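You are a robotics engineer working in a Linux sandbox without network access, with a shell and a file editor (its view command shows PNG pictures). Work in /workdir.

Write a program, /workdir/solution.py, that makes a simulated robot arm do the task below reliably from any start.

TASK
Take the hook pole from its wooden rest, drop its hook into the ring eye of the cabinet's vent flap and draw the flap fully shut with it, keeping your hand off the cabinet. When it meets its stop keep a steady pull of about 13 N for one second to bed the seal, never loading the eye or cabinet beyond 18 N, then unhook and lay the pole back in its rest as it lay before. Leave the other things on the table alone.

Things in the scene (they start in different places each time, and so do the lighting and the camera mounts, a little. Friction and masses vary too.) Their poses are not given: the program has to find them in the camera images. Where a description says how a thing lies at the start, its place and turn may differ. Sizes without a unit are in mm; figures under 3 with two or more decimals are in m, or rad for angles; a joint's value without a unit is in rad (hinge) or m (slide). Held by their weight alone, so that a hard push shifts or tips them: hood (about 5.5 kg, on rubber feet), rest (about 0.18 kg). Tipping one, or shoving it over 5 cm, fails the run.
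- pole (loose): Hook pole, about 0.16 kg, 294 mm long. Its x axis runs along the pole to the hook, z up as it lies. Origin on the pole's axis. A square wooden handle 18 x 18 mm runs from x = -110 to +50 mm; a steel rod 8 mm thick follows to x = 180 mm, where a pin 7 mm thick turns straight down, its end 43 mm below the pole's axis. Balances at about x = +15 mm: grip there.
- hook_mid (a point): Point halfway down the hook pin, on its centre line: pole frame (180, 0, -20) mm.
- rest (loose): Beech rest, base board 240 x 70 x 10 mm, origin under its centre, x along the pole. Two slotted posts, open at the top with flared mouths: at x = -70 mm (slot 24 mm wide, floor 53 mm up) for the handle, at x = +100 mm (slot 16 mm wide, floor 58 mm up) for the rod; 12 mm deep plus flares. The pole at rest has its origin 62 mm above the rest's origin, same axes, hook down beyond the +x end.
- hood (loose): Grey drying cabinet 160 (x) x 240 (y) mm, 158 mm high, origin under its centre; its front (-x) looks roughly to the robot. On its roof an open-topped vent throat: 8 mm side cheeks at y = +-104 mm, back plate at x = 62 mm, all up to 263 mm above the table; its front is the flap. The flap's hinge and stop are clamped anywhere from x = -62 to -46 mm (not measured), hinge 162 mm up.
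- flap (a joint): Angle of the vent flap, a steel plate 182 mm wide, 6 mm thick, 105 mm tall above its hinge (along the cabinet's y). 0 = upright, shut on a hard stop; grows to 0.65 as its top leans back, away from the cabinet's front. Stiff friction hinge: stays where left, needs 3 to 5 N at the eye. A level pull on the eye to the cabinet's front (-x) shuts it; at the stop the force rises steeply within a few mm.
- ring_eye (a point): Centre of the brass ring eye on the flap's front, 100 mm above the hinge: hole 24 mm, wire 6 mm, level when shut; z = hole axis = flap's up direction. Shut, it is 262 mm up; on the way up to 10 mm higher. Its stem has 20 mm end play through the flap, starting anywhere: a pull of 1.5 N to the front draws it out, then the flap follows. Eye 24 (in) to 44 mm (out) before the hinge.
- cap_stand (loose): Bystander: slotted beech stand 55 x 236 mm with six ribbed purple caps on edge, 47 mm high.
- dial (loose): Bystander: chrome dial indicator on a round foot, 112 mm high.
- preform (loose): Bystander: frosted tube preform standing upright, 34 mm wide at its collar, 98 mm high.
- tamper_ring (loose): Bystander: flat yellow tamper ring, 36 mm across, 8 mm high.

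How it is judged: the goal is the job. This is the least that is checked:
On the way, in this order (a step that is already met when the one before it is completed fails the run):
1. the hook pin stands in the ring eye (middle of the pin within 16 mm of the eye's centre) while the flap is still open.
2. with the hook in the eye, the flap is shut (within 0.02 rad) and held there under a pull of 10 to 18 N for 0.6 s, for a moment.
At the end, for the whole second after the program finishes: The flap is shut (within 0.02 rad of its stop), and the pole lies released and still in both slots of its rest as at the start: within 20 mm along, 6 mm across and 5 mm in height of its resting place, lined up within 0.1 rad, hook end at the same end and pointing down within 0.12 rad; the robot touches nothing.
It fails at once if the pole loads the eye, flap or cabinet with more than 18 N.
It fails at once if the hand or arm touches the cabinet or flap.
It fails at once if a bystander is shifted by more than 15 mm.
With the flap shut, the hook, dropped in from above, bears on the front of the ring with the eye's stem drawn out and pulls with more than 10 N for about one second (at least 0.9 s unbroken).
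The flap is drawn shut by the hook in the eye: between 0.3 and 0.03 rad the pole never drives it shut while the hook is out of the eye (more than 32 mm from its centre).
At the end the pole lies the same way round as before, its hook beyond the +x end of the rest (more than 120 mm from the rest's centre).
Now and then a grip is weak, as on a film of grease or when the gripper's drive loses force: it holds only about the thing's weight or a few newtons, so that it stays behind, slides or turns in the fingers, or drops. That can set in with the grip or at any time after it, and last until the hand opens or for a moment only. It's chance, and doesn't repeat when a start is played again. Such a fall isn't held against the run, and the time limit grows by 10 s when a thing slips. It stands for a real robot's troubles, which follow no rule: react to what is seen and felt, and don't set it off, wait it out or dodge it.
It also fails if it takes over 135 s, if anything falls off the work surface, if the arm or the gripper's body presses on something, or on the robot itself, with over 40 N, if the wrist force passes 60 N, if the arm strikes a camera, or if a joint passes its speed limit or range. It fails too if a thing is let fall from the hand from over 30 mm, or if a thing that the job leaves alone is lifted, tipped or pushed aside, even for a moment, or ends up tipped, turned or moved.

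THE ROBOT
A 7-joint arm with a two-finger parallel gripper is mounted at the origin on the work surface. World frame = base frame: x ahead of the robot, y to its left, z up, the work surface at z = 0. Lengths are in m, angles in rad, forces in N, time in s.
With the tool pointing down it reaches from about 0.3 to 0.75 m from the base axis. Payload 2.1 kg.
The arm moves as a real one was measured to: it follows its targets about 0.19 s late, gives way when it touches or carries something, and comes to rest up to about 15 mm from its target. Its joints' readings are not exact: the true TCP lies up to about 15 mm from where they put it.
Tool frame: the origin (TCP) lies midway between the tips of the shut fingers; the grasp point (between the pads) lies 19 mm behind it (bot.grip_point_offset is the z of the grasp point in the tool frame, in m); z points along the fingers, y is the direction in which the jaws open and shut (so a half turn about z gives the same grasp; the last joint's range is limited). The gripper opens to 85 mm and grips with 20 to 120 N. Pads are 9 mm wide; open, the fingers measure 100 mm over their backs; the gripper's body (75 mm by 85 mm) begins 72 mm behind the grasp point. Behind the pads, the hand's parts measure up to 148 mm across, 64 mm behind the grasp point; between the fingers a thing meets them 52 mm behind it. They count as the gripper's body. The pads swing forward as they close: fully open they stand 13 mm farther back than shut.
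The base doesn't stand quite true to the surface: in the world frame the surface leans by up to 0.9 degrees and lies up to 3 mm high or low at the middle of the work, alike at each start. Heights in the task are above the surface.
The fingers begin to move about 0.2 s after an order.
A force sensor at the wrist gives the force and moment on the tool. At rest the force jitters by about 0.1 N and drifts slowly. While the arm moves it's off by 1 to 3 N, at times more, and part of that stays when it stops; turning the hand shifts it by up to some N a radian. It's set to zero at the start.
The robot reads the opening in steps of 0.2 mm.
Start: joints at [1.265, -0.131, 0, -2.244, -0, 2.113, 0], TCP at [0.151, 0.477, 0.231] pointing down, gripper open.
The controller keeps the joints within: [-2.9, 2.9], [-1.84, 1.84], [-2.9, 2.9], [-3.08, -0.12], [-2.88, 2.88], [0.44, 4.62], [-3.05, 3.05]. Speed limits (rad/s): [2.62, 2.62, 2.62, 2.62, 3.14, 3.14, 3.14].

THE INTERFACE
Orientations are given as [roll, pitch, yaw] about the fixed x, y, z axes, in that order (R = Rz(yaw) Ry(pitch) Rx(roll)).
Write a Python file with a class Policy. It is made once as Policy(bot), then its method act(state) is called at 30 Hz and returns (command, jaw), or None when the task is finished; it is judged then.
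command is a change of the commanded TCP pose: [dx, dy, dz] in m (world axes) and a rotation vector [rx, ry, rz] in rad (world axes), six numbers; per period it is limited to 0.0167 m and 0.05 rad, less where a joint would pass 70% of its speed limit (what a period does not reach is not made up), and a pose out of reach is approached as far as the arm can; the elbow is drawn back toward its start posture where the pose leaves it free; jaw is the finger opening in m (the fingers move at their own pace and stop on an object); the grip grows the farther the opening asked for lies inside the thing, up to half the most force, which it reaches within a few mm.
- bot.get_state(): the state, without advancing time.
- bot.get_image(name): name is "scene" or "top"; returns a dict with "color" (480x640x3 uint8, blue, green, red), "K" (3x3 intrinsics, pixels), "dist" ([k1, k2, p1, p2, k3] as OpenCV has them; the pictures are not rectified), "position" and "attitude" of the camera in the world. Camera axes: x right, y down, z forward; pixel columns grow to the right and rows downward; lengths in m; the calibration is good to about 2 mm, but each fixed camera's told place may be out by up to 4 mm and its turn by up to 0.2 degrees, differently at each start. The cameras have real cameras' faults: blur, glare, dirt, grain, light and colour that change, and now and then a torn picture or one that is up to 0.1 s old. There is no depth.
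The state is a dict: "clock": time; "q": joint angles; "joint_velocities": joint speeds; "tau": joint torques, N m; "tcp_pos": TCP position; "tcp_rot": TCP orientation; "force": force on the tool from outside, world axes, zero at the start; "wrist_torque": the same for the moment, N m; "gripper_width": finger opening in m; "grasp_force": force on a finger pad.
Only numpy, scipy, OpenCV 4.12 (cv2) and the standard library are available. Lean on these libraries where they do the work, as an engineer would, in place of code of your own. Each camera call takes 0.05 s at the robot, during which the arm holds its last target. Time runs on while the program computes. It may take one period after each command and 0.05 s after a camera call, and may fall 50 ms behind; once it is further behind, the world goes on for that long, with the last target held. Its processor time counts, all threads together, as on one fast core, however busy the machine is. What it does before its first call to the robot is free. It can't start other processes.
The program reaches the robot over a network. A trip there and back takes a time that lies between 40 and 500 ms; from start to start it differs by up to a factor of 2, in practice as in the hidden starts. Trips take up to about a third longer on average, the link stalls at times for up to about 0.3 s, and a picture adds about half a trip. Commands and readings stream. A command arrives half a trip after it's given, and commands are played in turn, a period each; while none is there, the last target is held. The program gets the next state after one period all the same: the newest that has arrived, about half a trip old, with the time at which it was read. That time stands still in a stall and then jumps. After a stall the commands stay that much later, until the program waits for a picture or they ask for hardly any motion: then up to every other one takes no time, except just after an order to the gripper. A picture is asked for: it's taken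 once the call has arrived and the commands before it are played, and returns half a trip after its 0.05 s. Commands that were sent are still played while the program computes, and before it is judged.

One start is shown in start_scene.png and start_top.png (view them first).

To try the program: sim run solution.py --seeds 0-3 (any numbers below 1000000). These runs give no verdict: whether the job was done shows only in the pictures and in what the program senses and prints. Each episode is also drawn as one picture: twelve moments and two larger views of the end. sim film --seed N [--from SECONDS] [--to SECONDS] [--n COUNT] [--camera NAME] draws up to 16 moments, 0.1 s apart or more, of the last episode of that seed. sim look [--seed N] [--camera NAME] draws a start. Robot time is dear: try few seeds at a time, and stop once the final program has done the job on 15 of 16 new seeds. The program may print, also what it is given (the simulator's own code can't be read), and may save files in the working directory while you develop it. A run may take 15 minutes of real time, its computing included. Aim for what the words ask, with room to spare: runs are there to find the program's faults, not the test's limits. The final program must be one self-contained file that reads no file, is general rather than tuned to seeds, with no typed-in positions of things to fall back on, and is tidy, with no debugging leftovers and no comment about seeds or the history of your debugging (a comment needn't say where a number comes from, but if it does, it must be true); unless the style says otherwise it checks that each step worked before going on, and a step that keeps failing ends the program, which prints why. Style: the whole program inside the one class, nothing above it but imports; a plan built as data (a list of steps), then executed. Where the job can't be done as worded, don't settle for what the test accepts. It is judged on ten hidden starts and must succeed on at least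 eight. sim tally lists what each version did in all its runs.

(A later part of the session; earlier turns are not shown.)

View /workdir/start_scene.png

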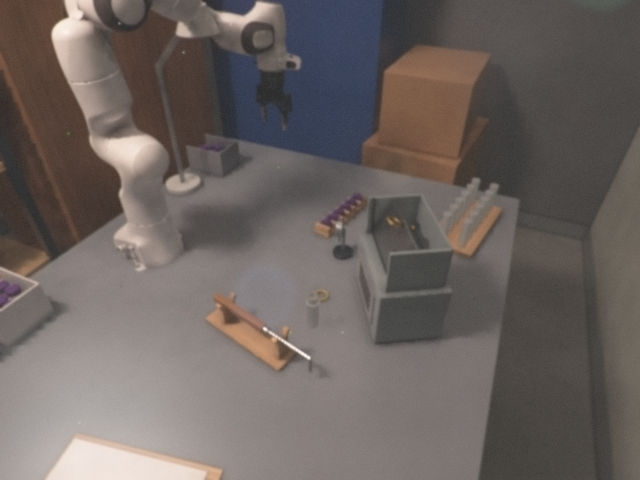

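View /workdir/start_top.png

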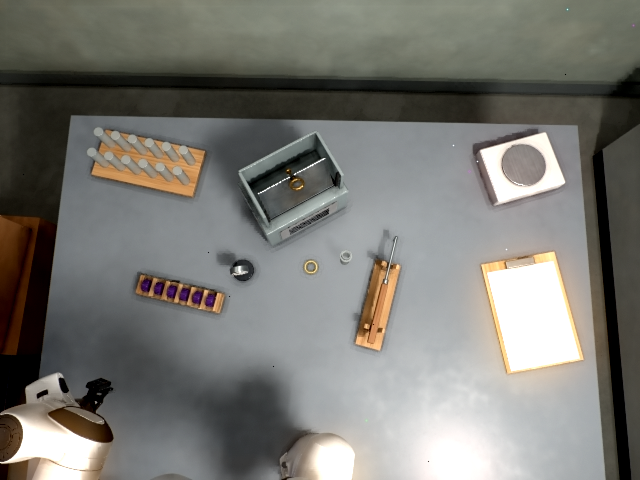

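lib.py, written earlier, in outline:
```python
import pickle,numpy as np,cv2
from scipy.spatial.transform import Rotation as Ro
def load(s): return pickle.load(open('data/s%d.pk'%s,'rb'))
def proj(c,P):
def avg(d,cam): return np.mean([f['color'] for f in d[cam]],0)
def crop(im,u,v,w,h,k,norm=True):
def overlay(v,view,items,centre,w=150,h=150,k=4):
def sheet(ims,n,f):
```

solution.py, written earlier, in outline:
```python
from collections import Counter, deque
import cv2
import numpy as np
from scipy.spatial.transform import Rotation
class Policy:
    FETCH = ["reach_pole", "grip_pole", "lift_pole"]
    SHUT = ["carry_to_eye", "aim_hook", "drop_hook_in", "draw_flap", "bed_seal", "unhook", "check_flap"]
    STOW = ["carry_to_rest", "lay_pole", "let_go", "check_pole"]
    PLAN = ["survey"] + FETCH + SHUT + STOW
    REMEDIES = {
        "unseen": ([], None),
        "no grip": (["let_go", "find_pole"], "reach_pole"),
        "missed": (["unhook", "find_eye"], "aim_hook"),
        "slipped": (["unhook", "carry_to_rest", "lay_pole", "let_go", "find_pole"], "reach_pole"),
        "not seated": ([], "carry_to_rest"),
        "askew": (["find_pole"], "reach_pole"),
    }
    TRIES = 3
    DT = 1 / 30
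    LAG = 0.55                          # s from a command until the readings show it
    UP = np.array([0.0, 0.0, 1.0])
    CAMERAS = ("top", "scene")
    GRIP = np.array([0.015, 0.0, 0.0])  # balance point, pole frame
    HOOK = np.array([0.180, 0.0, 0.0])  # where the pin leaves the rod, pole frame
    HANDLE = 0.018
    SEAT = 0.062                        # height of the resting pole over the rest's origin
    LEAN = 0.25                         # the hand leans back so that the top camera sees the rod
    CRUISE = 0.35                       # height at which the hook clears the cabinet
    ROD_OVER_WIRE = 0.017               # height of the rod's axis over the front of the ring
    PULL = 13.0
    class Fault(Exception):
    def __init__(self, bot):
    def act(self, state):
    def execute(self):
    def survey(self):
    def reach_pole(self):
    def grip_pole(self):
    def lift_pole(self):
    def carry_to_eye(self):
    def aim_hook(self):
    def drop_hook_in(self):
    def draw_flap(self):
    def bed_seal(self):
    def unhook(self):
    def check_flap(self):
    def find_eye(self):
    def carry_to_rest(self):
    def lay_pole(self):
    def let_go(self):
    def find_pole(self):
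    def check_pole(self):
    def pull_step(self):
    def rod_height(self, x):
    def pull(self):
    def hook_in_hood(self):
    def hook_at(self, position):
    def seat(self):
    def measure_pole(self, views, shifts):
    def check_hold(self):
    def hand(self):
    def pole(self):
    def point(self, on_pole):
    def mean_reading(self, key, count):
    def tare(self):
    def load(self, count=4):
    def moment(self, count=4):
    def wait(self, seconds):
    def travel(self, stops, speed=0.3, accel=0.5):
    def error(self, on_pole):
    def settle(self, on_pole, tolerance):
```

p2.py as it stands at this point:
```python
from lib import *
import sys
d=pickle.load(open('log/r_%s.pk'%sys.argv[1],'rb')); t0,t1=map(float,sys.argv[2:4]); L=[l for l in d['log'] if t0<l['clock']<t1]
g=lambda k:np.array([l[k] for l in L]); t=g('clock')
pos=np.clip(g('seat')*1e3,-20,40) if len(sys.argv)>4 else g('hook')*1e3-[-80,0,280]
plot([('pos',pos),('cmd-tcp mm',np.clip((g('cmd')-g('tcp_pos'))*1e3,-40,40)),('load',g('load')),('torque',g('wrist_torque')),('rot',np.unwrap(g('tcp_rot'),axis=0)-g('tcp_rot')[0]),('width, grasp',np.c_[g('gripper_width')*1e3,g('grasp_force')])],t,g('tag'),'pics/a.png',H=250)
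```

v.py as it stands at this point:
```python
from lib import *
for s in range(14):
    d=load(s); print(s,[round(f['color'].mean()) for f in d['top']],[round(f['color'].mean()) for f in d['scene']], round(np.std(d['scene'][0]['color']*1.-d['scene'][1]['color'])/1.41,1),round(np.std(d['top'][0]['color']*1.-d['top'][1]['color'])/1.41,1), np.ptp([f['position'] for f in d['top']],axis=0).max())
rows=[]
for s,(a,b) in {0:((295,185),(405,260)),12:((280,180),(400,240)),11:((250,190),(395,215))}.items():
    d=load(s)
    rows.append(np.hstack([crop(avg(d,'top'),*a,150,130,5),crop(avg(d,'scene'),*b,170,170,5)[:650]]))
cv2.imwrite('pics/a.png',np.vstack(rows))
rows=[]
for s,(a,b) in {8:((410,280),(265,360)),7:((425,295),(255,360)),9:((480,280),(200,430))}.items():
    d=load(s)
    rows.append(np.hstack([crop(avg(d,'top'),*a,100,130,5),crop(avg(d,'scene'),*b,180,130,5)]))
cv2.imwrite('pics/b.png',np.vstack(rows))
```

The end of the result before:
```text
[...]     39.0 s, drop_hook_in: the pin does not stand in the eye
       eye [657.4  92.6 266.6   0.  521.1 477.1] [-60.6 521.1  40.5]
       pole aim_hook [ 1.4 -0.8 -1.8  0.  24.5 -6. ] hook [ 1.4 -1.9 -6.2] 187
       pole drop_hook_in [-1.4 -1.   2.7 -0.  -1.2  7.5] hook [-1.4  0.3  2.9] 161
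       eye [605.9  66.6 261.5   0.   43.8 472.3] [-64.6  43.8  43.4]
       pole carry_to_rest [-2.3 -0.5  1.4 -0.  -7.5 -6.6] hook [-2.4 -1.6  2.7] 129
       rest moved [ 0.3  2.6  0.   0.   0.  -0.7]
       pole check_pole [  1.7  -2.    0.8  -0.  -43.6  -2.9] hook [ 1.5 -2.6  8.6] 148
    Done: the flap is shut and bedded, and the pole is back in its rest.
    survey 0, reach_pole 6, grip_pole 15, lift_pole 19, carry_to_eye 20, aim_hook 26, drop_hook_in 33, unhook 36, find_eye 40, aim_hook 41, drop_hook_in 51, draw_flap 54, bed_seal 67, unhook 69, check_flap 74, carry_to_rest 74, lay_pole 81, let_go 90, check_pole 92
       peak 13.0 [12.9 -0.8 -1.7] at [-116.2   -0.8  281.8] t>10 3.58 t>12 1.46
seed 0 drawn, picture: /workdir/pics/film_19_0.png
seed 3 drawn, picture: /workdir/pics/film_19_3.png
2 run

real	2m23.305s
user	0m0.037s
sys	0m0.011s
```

```bash
cd /workdir; python3 p2.py 92471 26 60; cp pics/a.png pics/a2.png;  python3 p2.py 72062 78 95 s; cat > p3.py <<'E'
from lib import *
import sys
from solution import Policy
class B: grip_point_offset=-.0187
v=Policy(B())
def ov(fr,items,centre,w=110,h=90,k=4):
    view=v.make_view(fr); img=np.mean([f['color'] for f in fr],0)
    c=np.round(v.project(view,np.array(centre))); im=crop(img,c[0]-.5,c[1]-.5,w,h,k)
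    for model,pose,shift,col in items:
        F=v.frame(pose); P=v.place(F,model['ends']); hid=v.hidden(view,P.mean(1),F,model['solids'])
        uv=(v.project(view,P)+shift-(c-[w/2,h/2])+.5)*k-.5
        for (a,b),hh in zip(uv,hid):
            if not hh: cv2.line(im,tuple(np.int32((a*.7+b*.3)*16)),tuple(np.int32((b*.7+a*.3)*16)),col,1,cv2.LINE_AA,4)
    return im
if __name__=='__main__':
  ims=[]
  for key in sys.argv[1:]:
    d=pickle.load(open('log/r_%s.pk'%key,'rb'))
    for i,p,sh,g in d['fits']:
        for c in(0,1):
            im=ov(d['pics'][i+c][1],[(v.pole_model,p,sh[c],(0,255,0))],v.place(v.frame(p),np.array([.11,0,-.01])),*((80,100) if c==0 else (160,100)))
            cv2.putText(im,d['pics'][i][0],(2,14),0,.5,(0,0,255)); ims.append(im)
  sheet([np.hstack(ims[i:i+2]) for i in range(0,len(ims),2)],2,'pics/b.png')
E
python3 p3.py 72062
```

View /workdir/pics/a2.png

View /workdir/pics/a.png

View /workdir/pics/b.png

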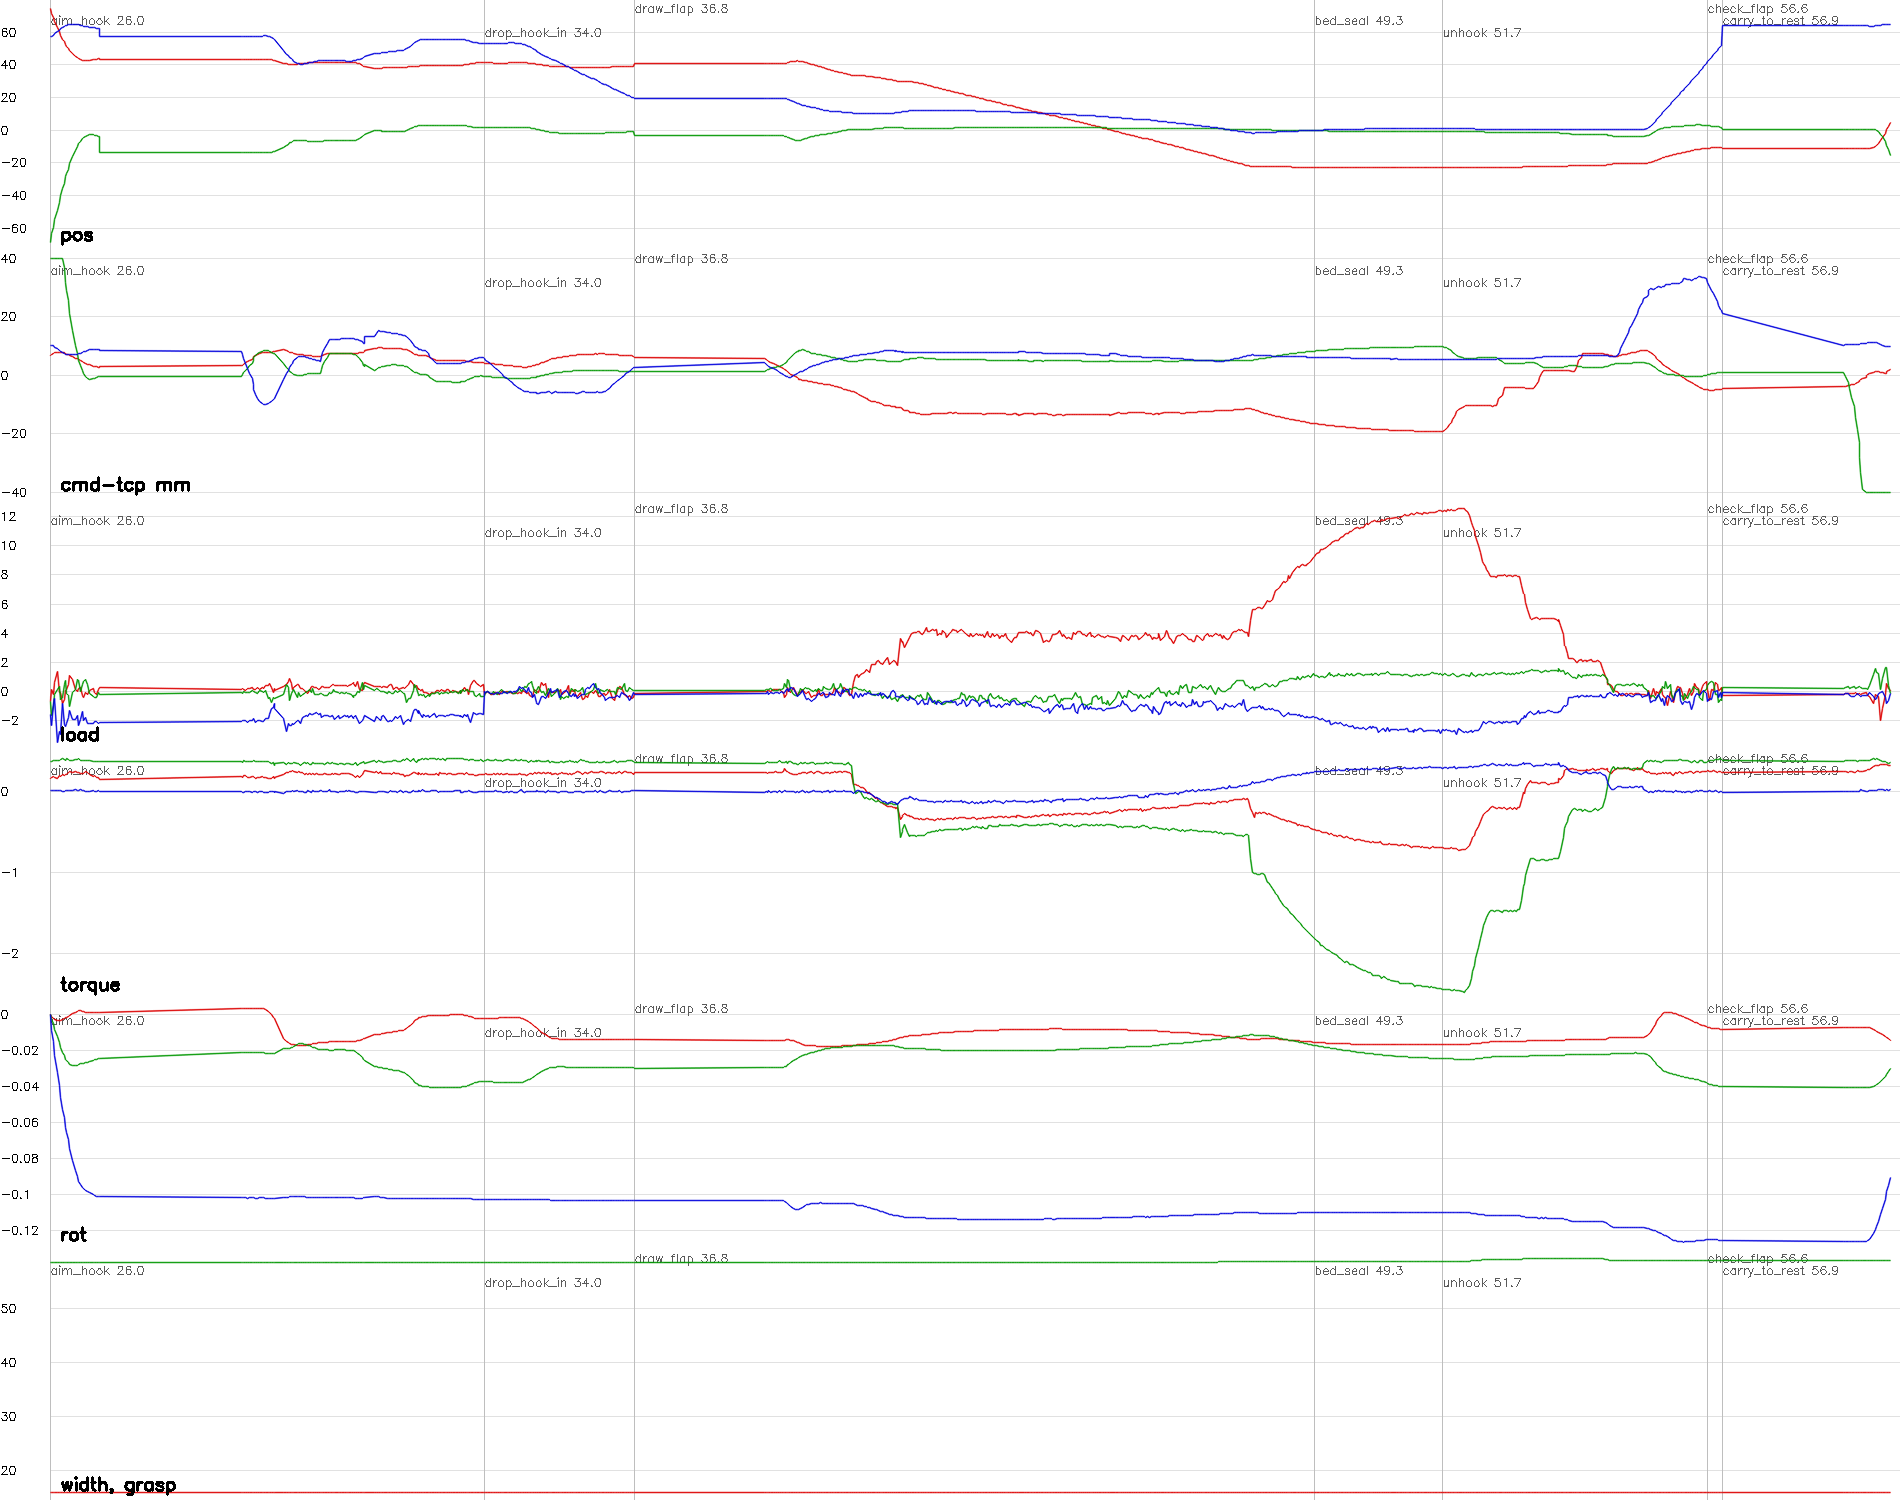

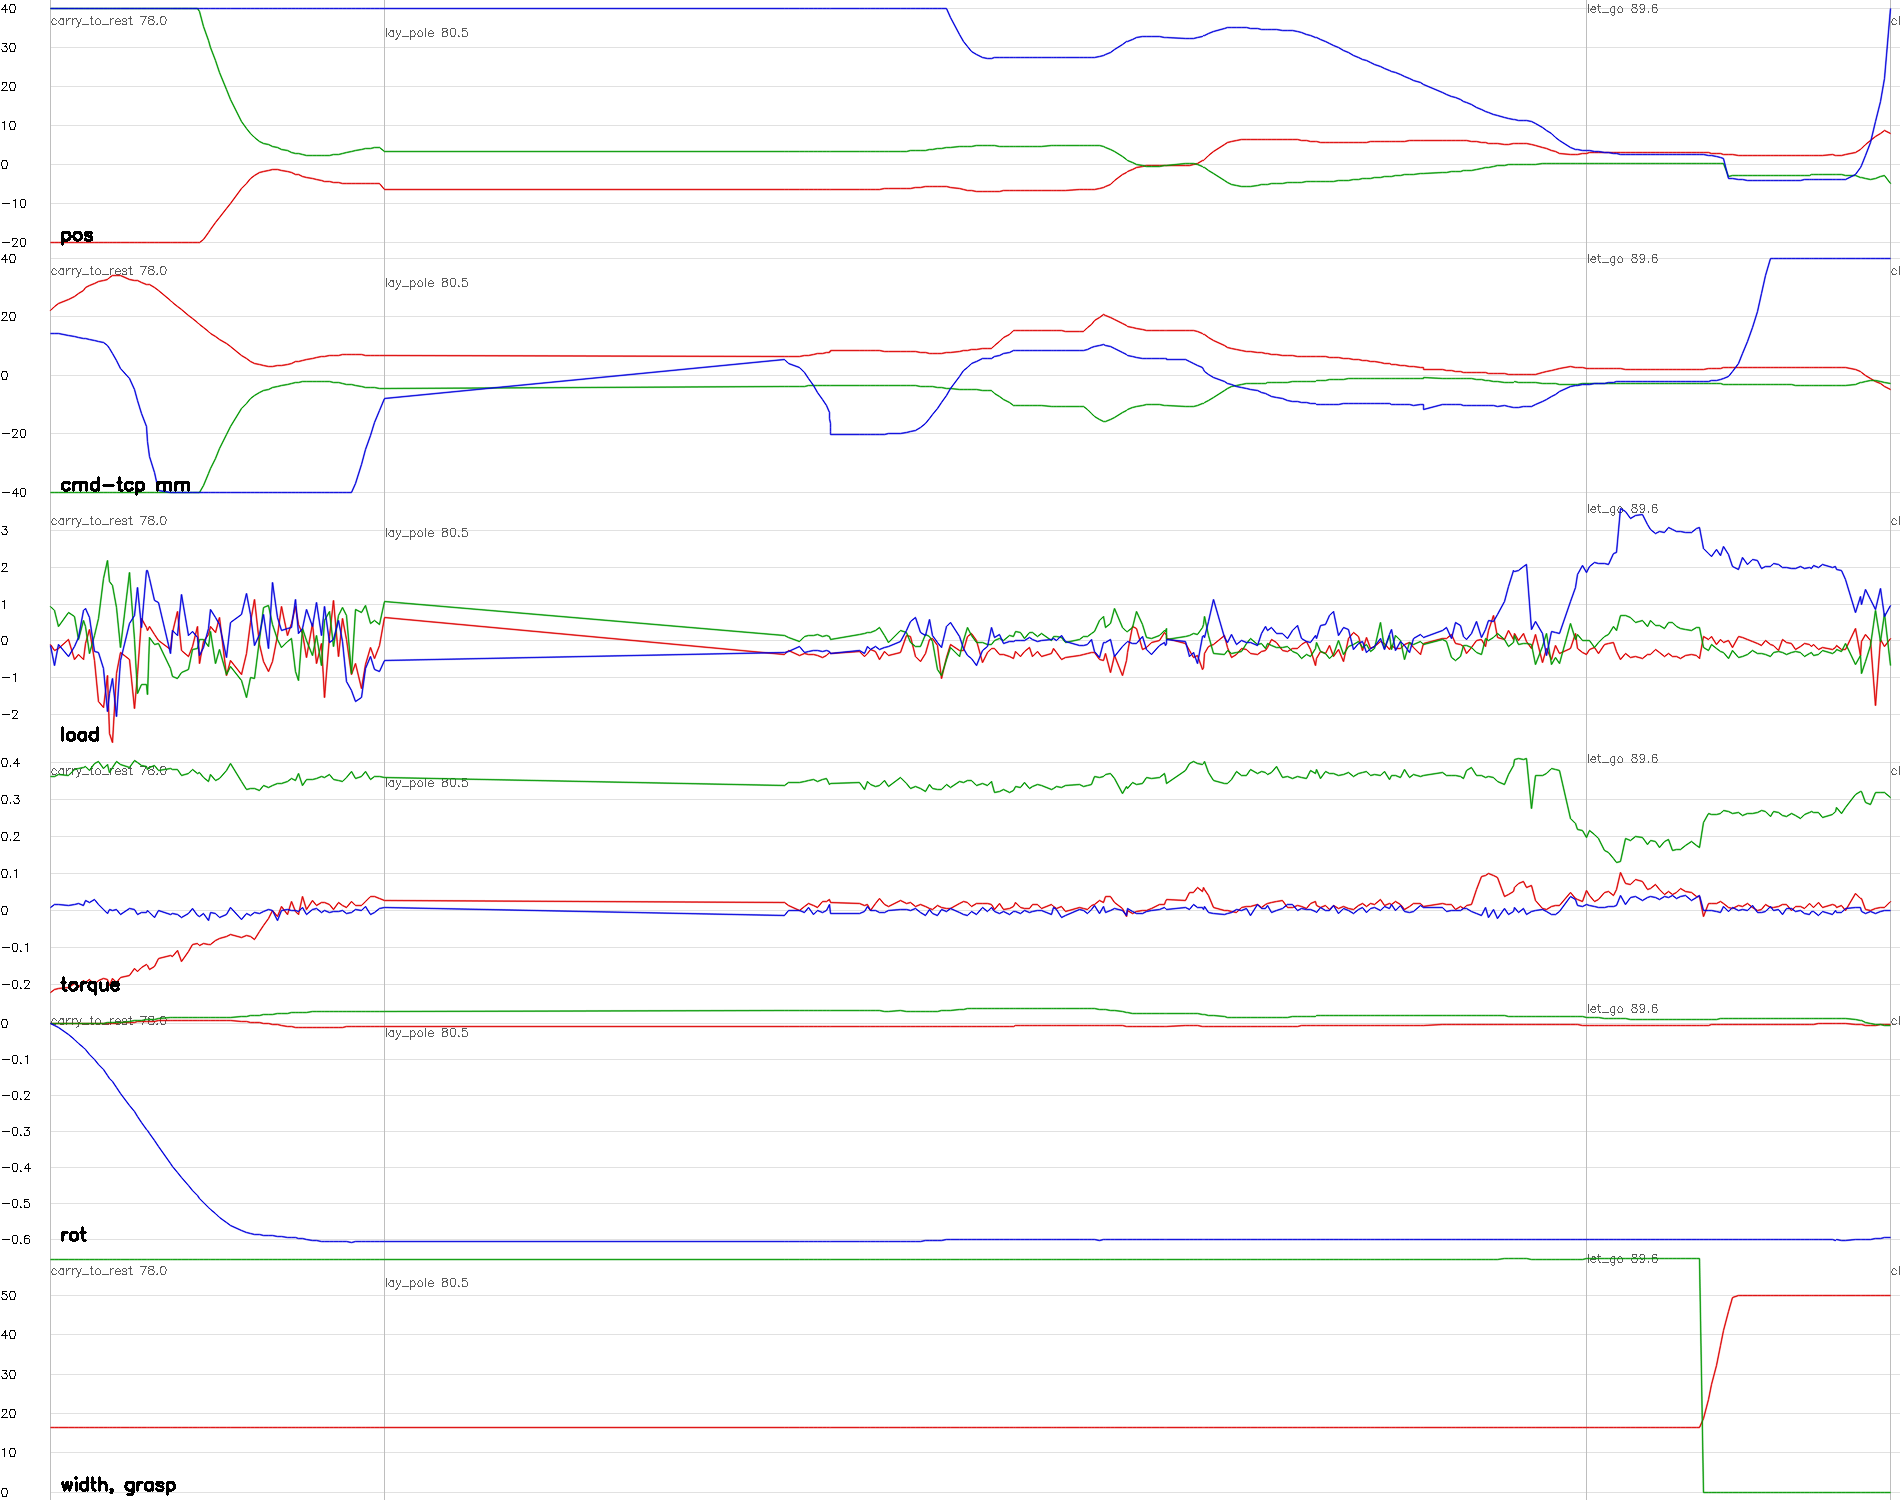

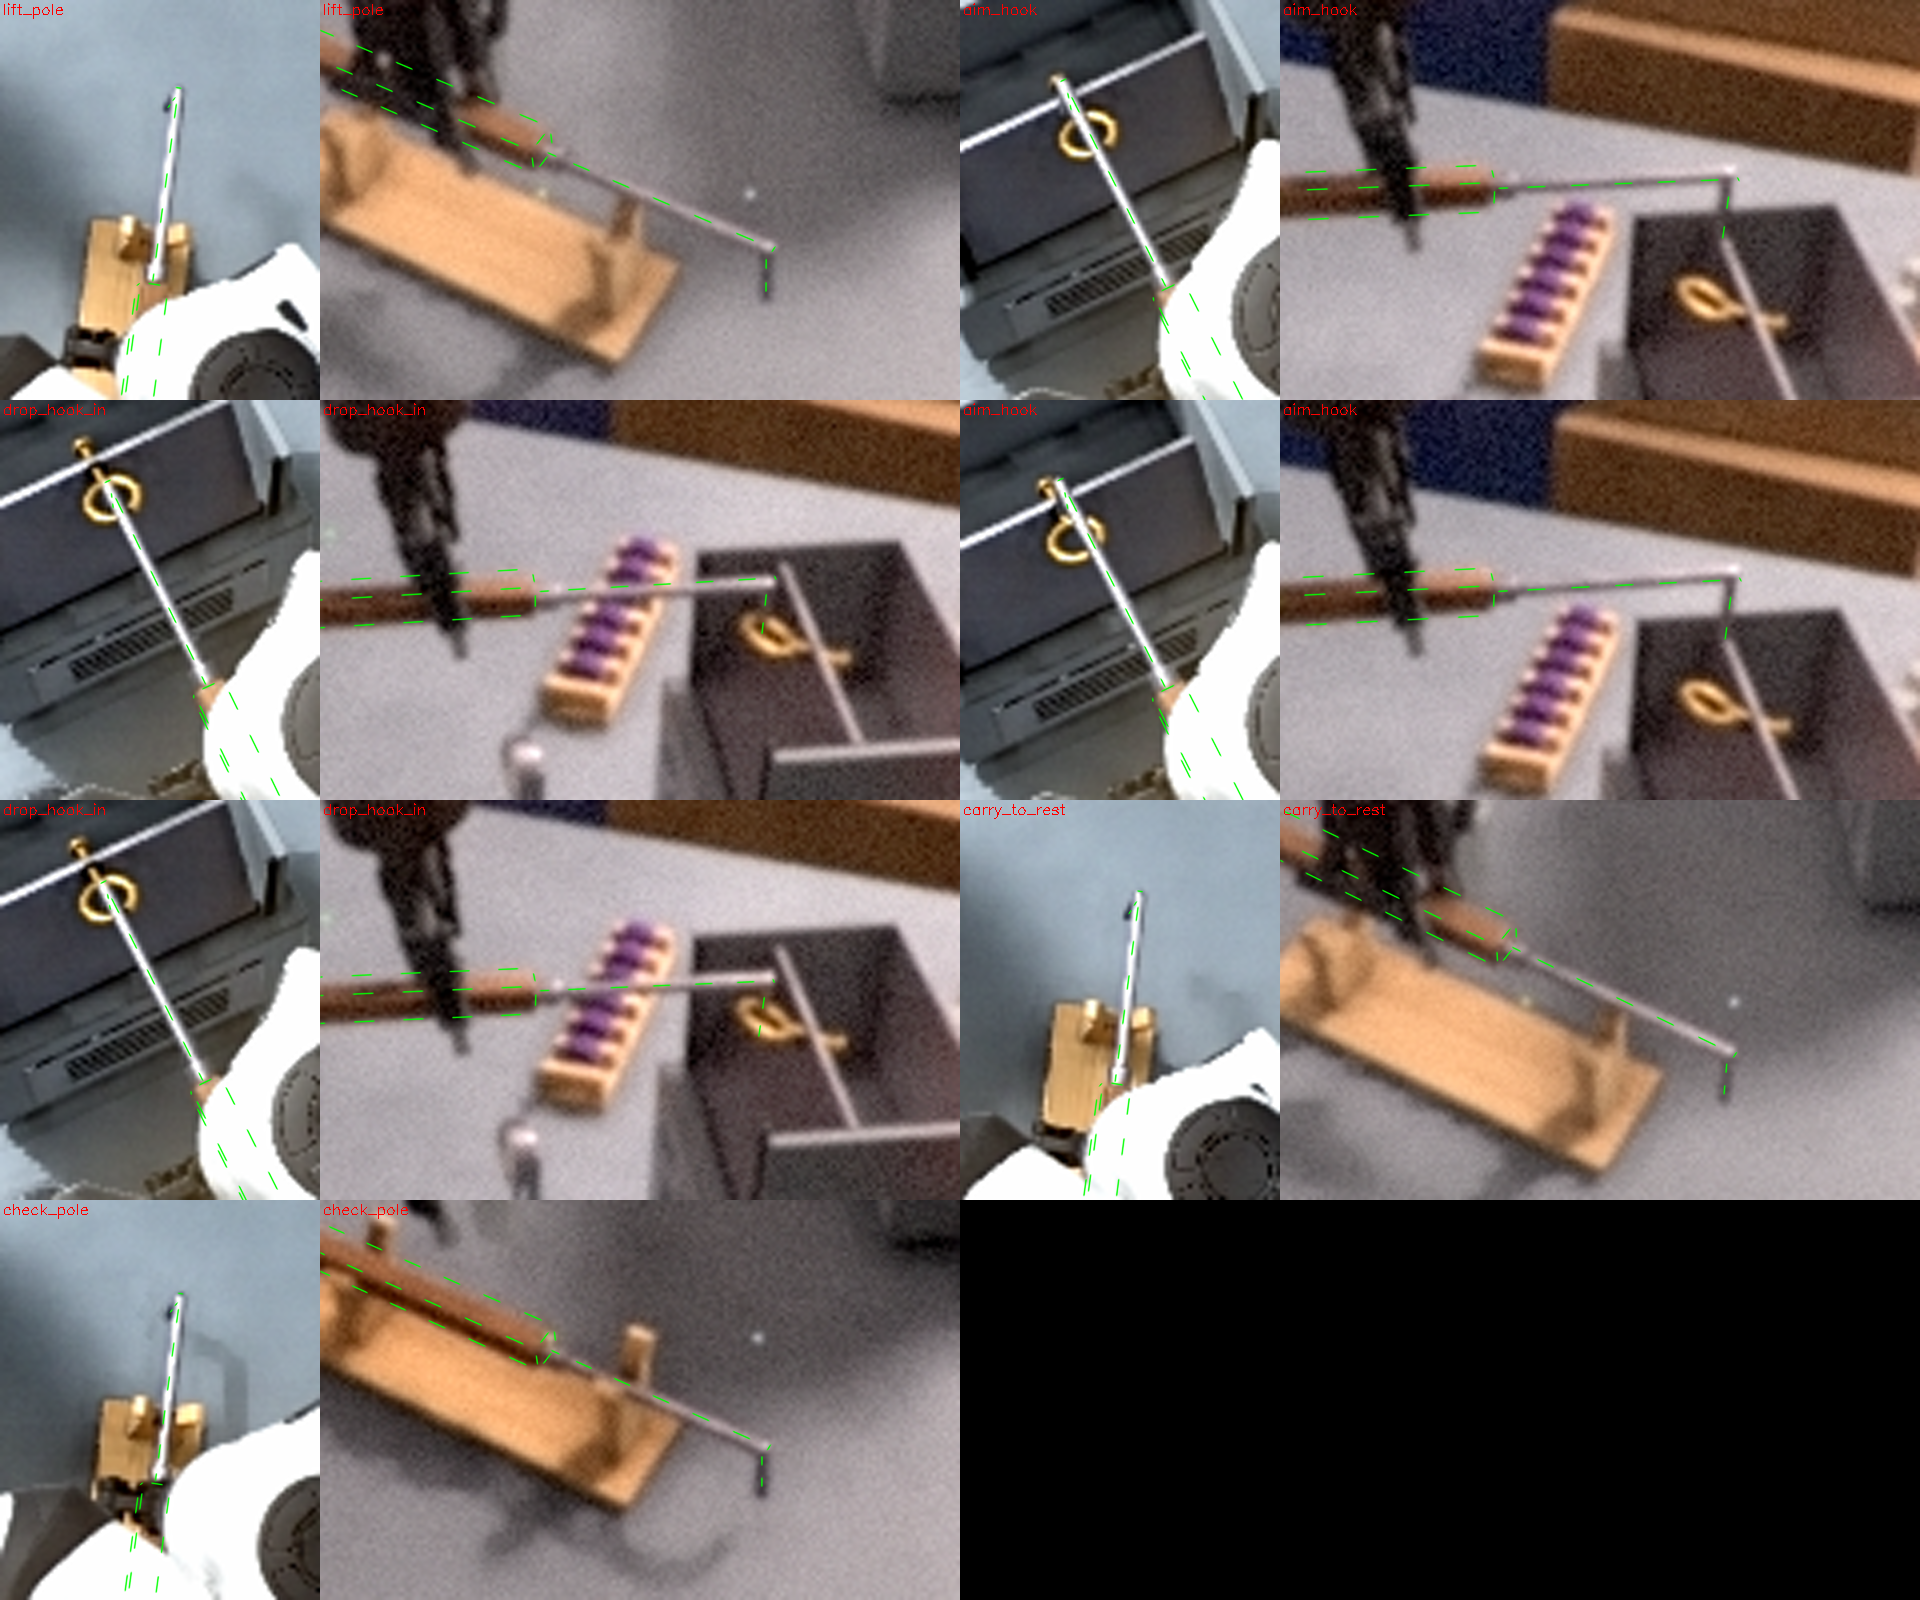

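```bash
cd /workdir; cat > t5.py <<'E'
from lib import *
import glob
for f in sorted(glob.glob('log/*.pk')):
    d=pickle.load(open(f,'rb')); L=d['log']; g=lambda k:np.array([l[k] for l in L])
    t=g('clock'); c=g('cmd'); p=g('tcp_pos'); dt=np.diff(t)
    out=[]
    for a in range(30,len(L)-80,45):
        if np.ptp(c[a:a+45],axis=0).max()<.02 or dt[a:a+75].max()>1: continue
        e=[np.std(c[a:a+45]-p[a+k:a+45+k],axis=0).sum() for k in range(35)]; out.append(int(np.argmin(e)))
    runs=''.join('1' if x==0 else ' ' for x in dt).split()
    print(f,'pic',round(dt[0],2),'lag ticks',out,'stalls',np.bincount([len(r) for r in runs]))
E
python3 t5.py
```

```text
log/e_4303.pk pic 5.43 lag ticks [17, 16, 18, 18, 21, 20, 17, 17, 0, 18, 13, 19, 21, 21, 24] stalls [ 0 29  2  0  1  0  1]
log/e_4547.pk pic 5.21 lag ticks [17, 16, 18, 17, 20, 18, 17, 15, 15, 21, 17, 15, 18, 19, 23] stalls [ 0 21  1  3  2  2]
log/e_4972.pk pic 4.41 lag ticks [15, 15, 15, 16, 15, 14, 15, 15, 15, 15] stalls [ 0 11  0  1]
log/r_72062.pk pic 5.82 lag ticks [23, 22, 27, 21, 21, 21, 23, 21, 30] stalls [ 0 47  5  1  1  1  1]
log/r_92471.pk pic 4.87 lag ticks [15, 17, 23, 18, 22, 16, 34] stalls [ 0 16  4  2  1  2]
```

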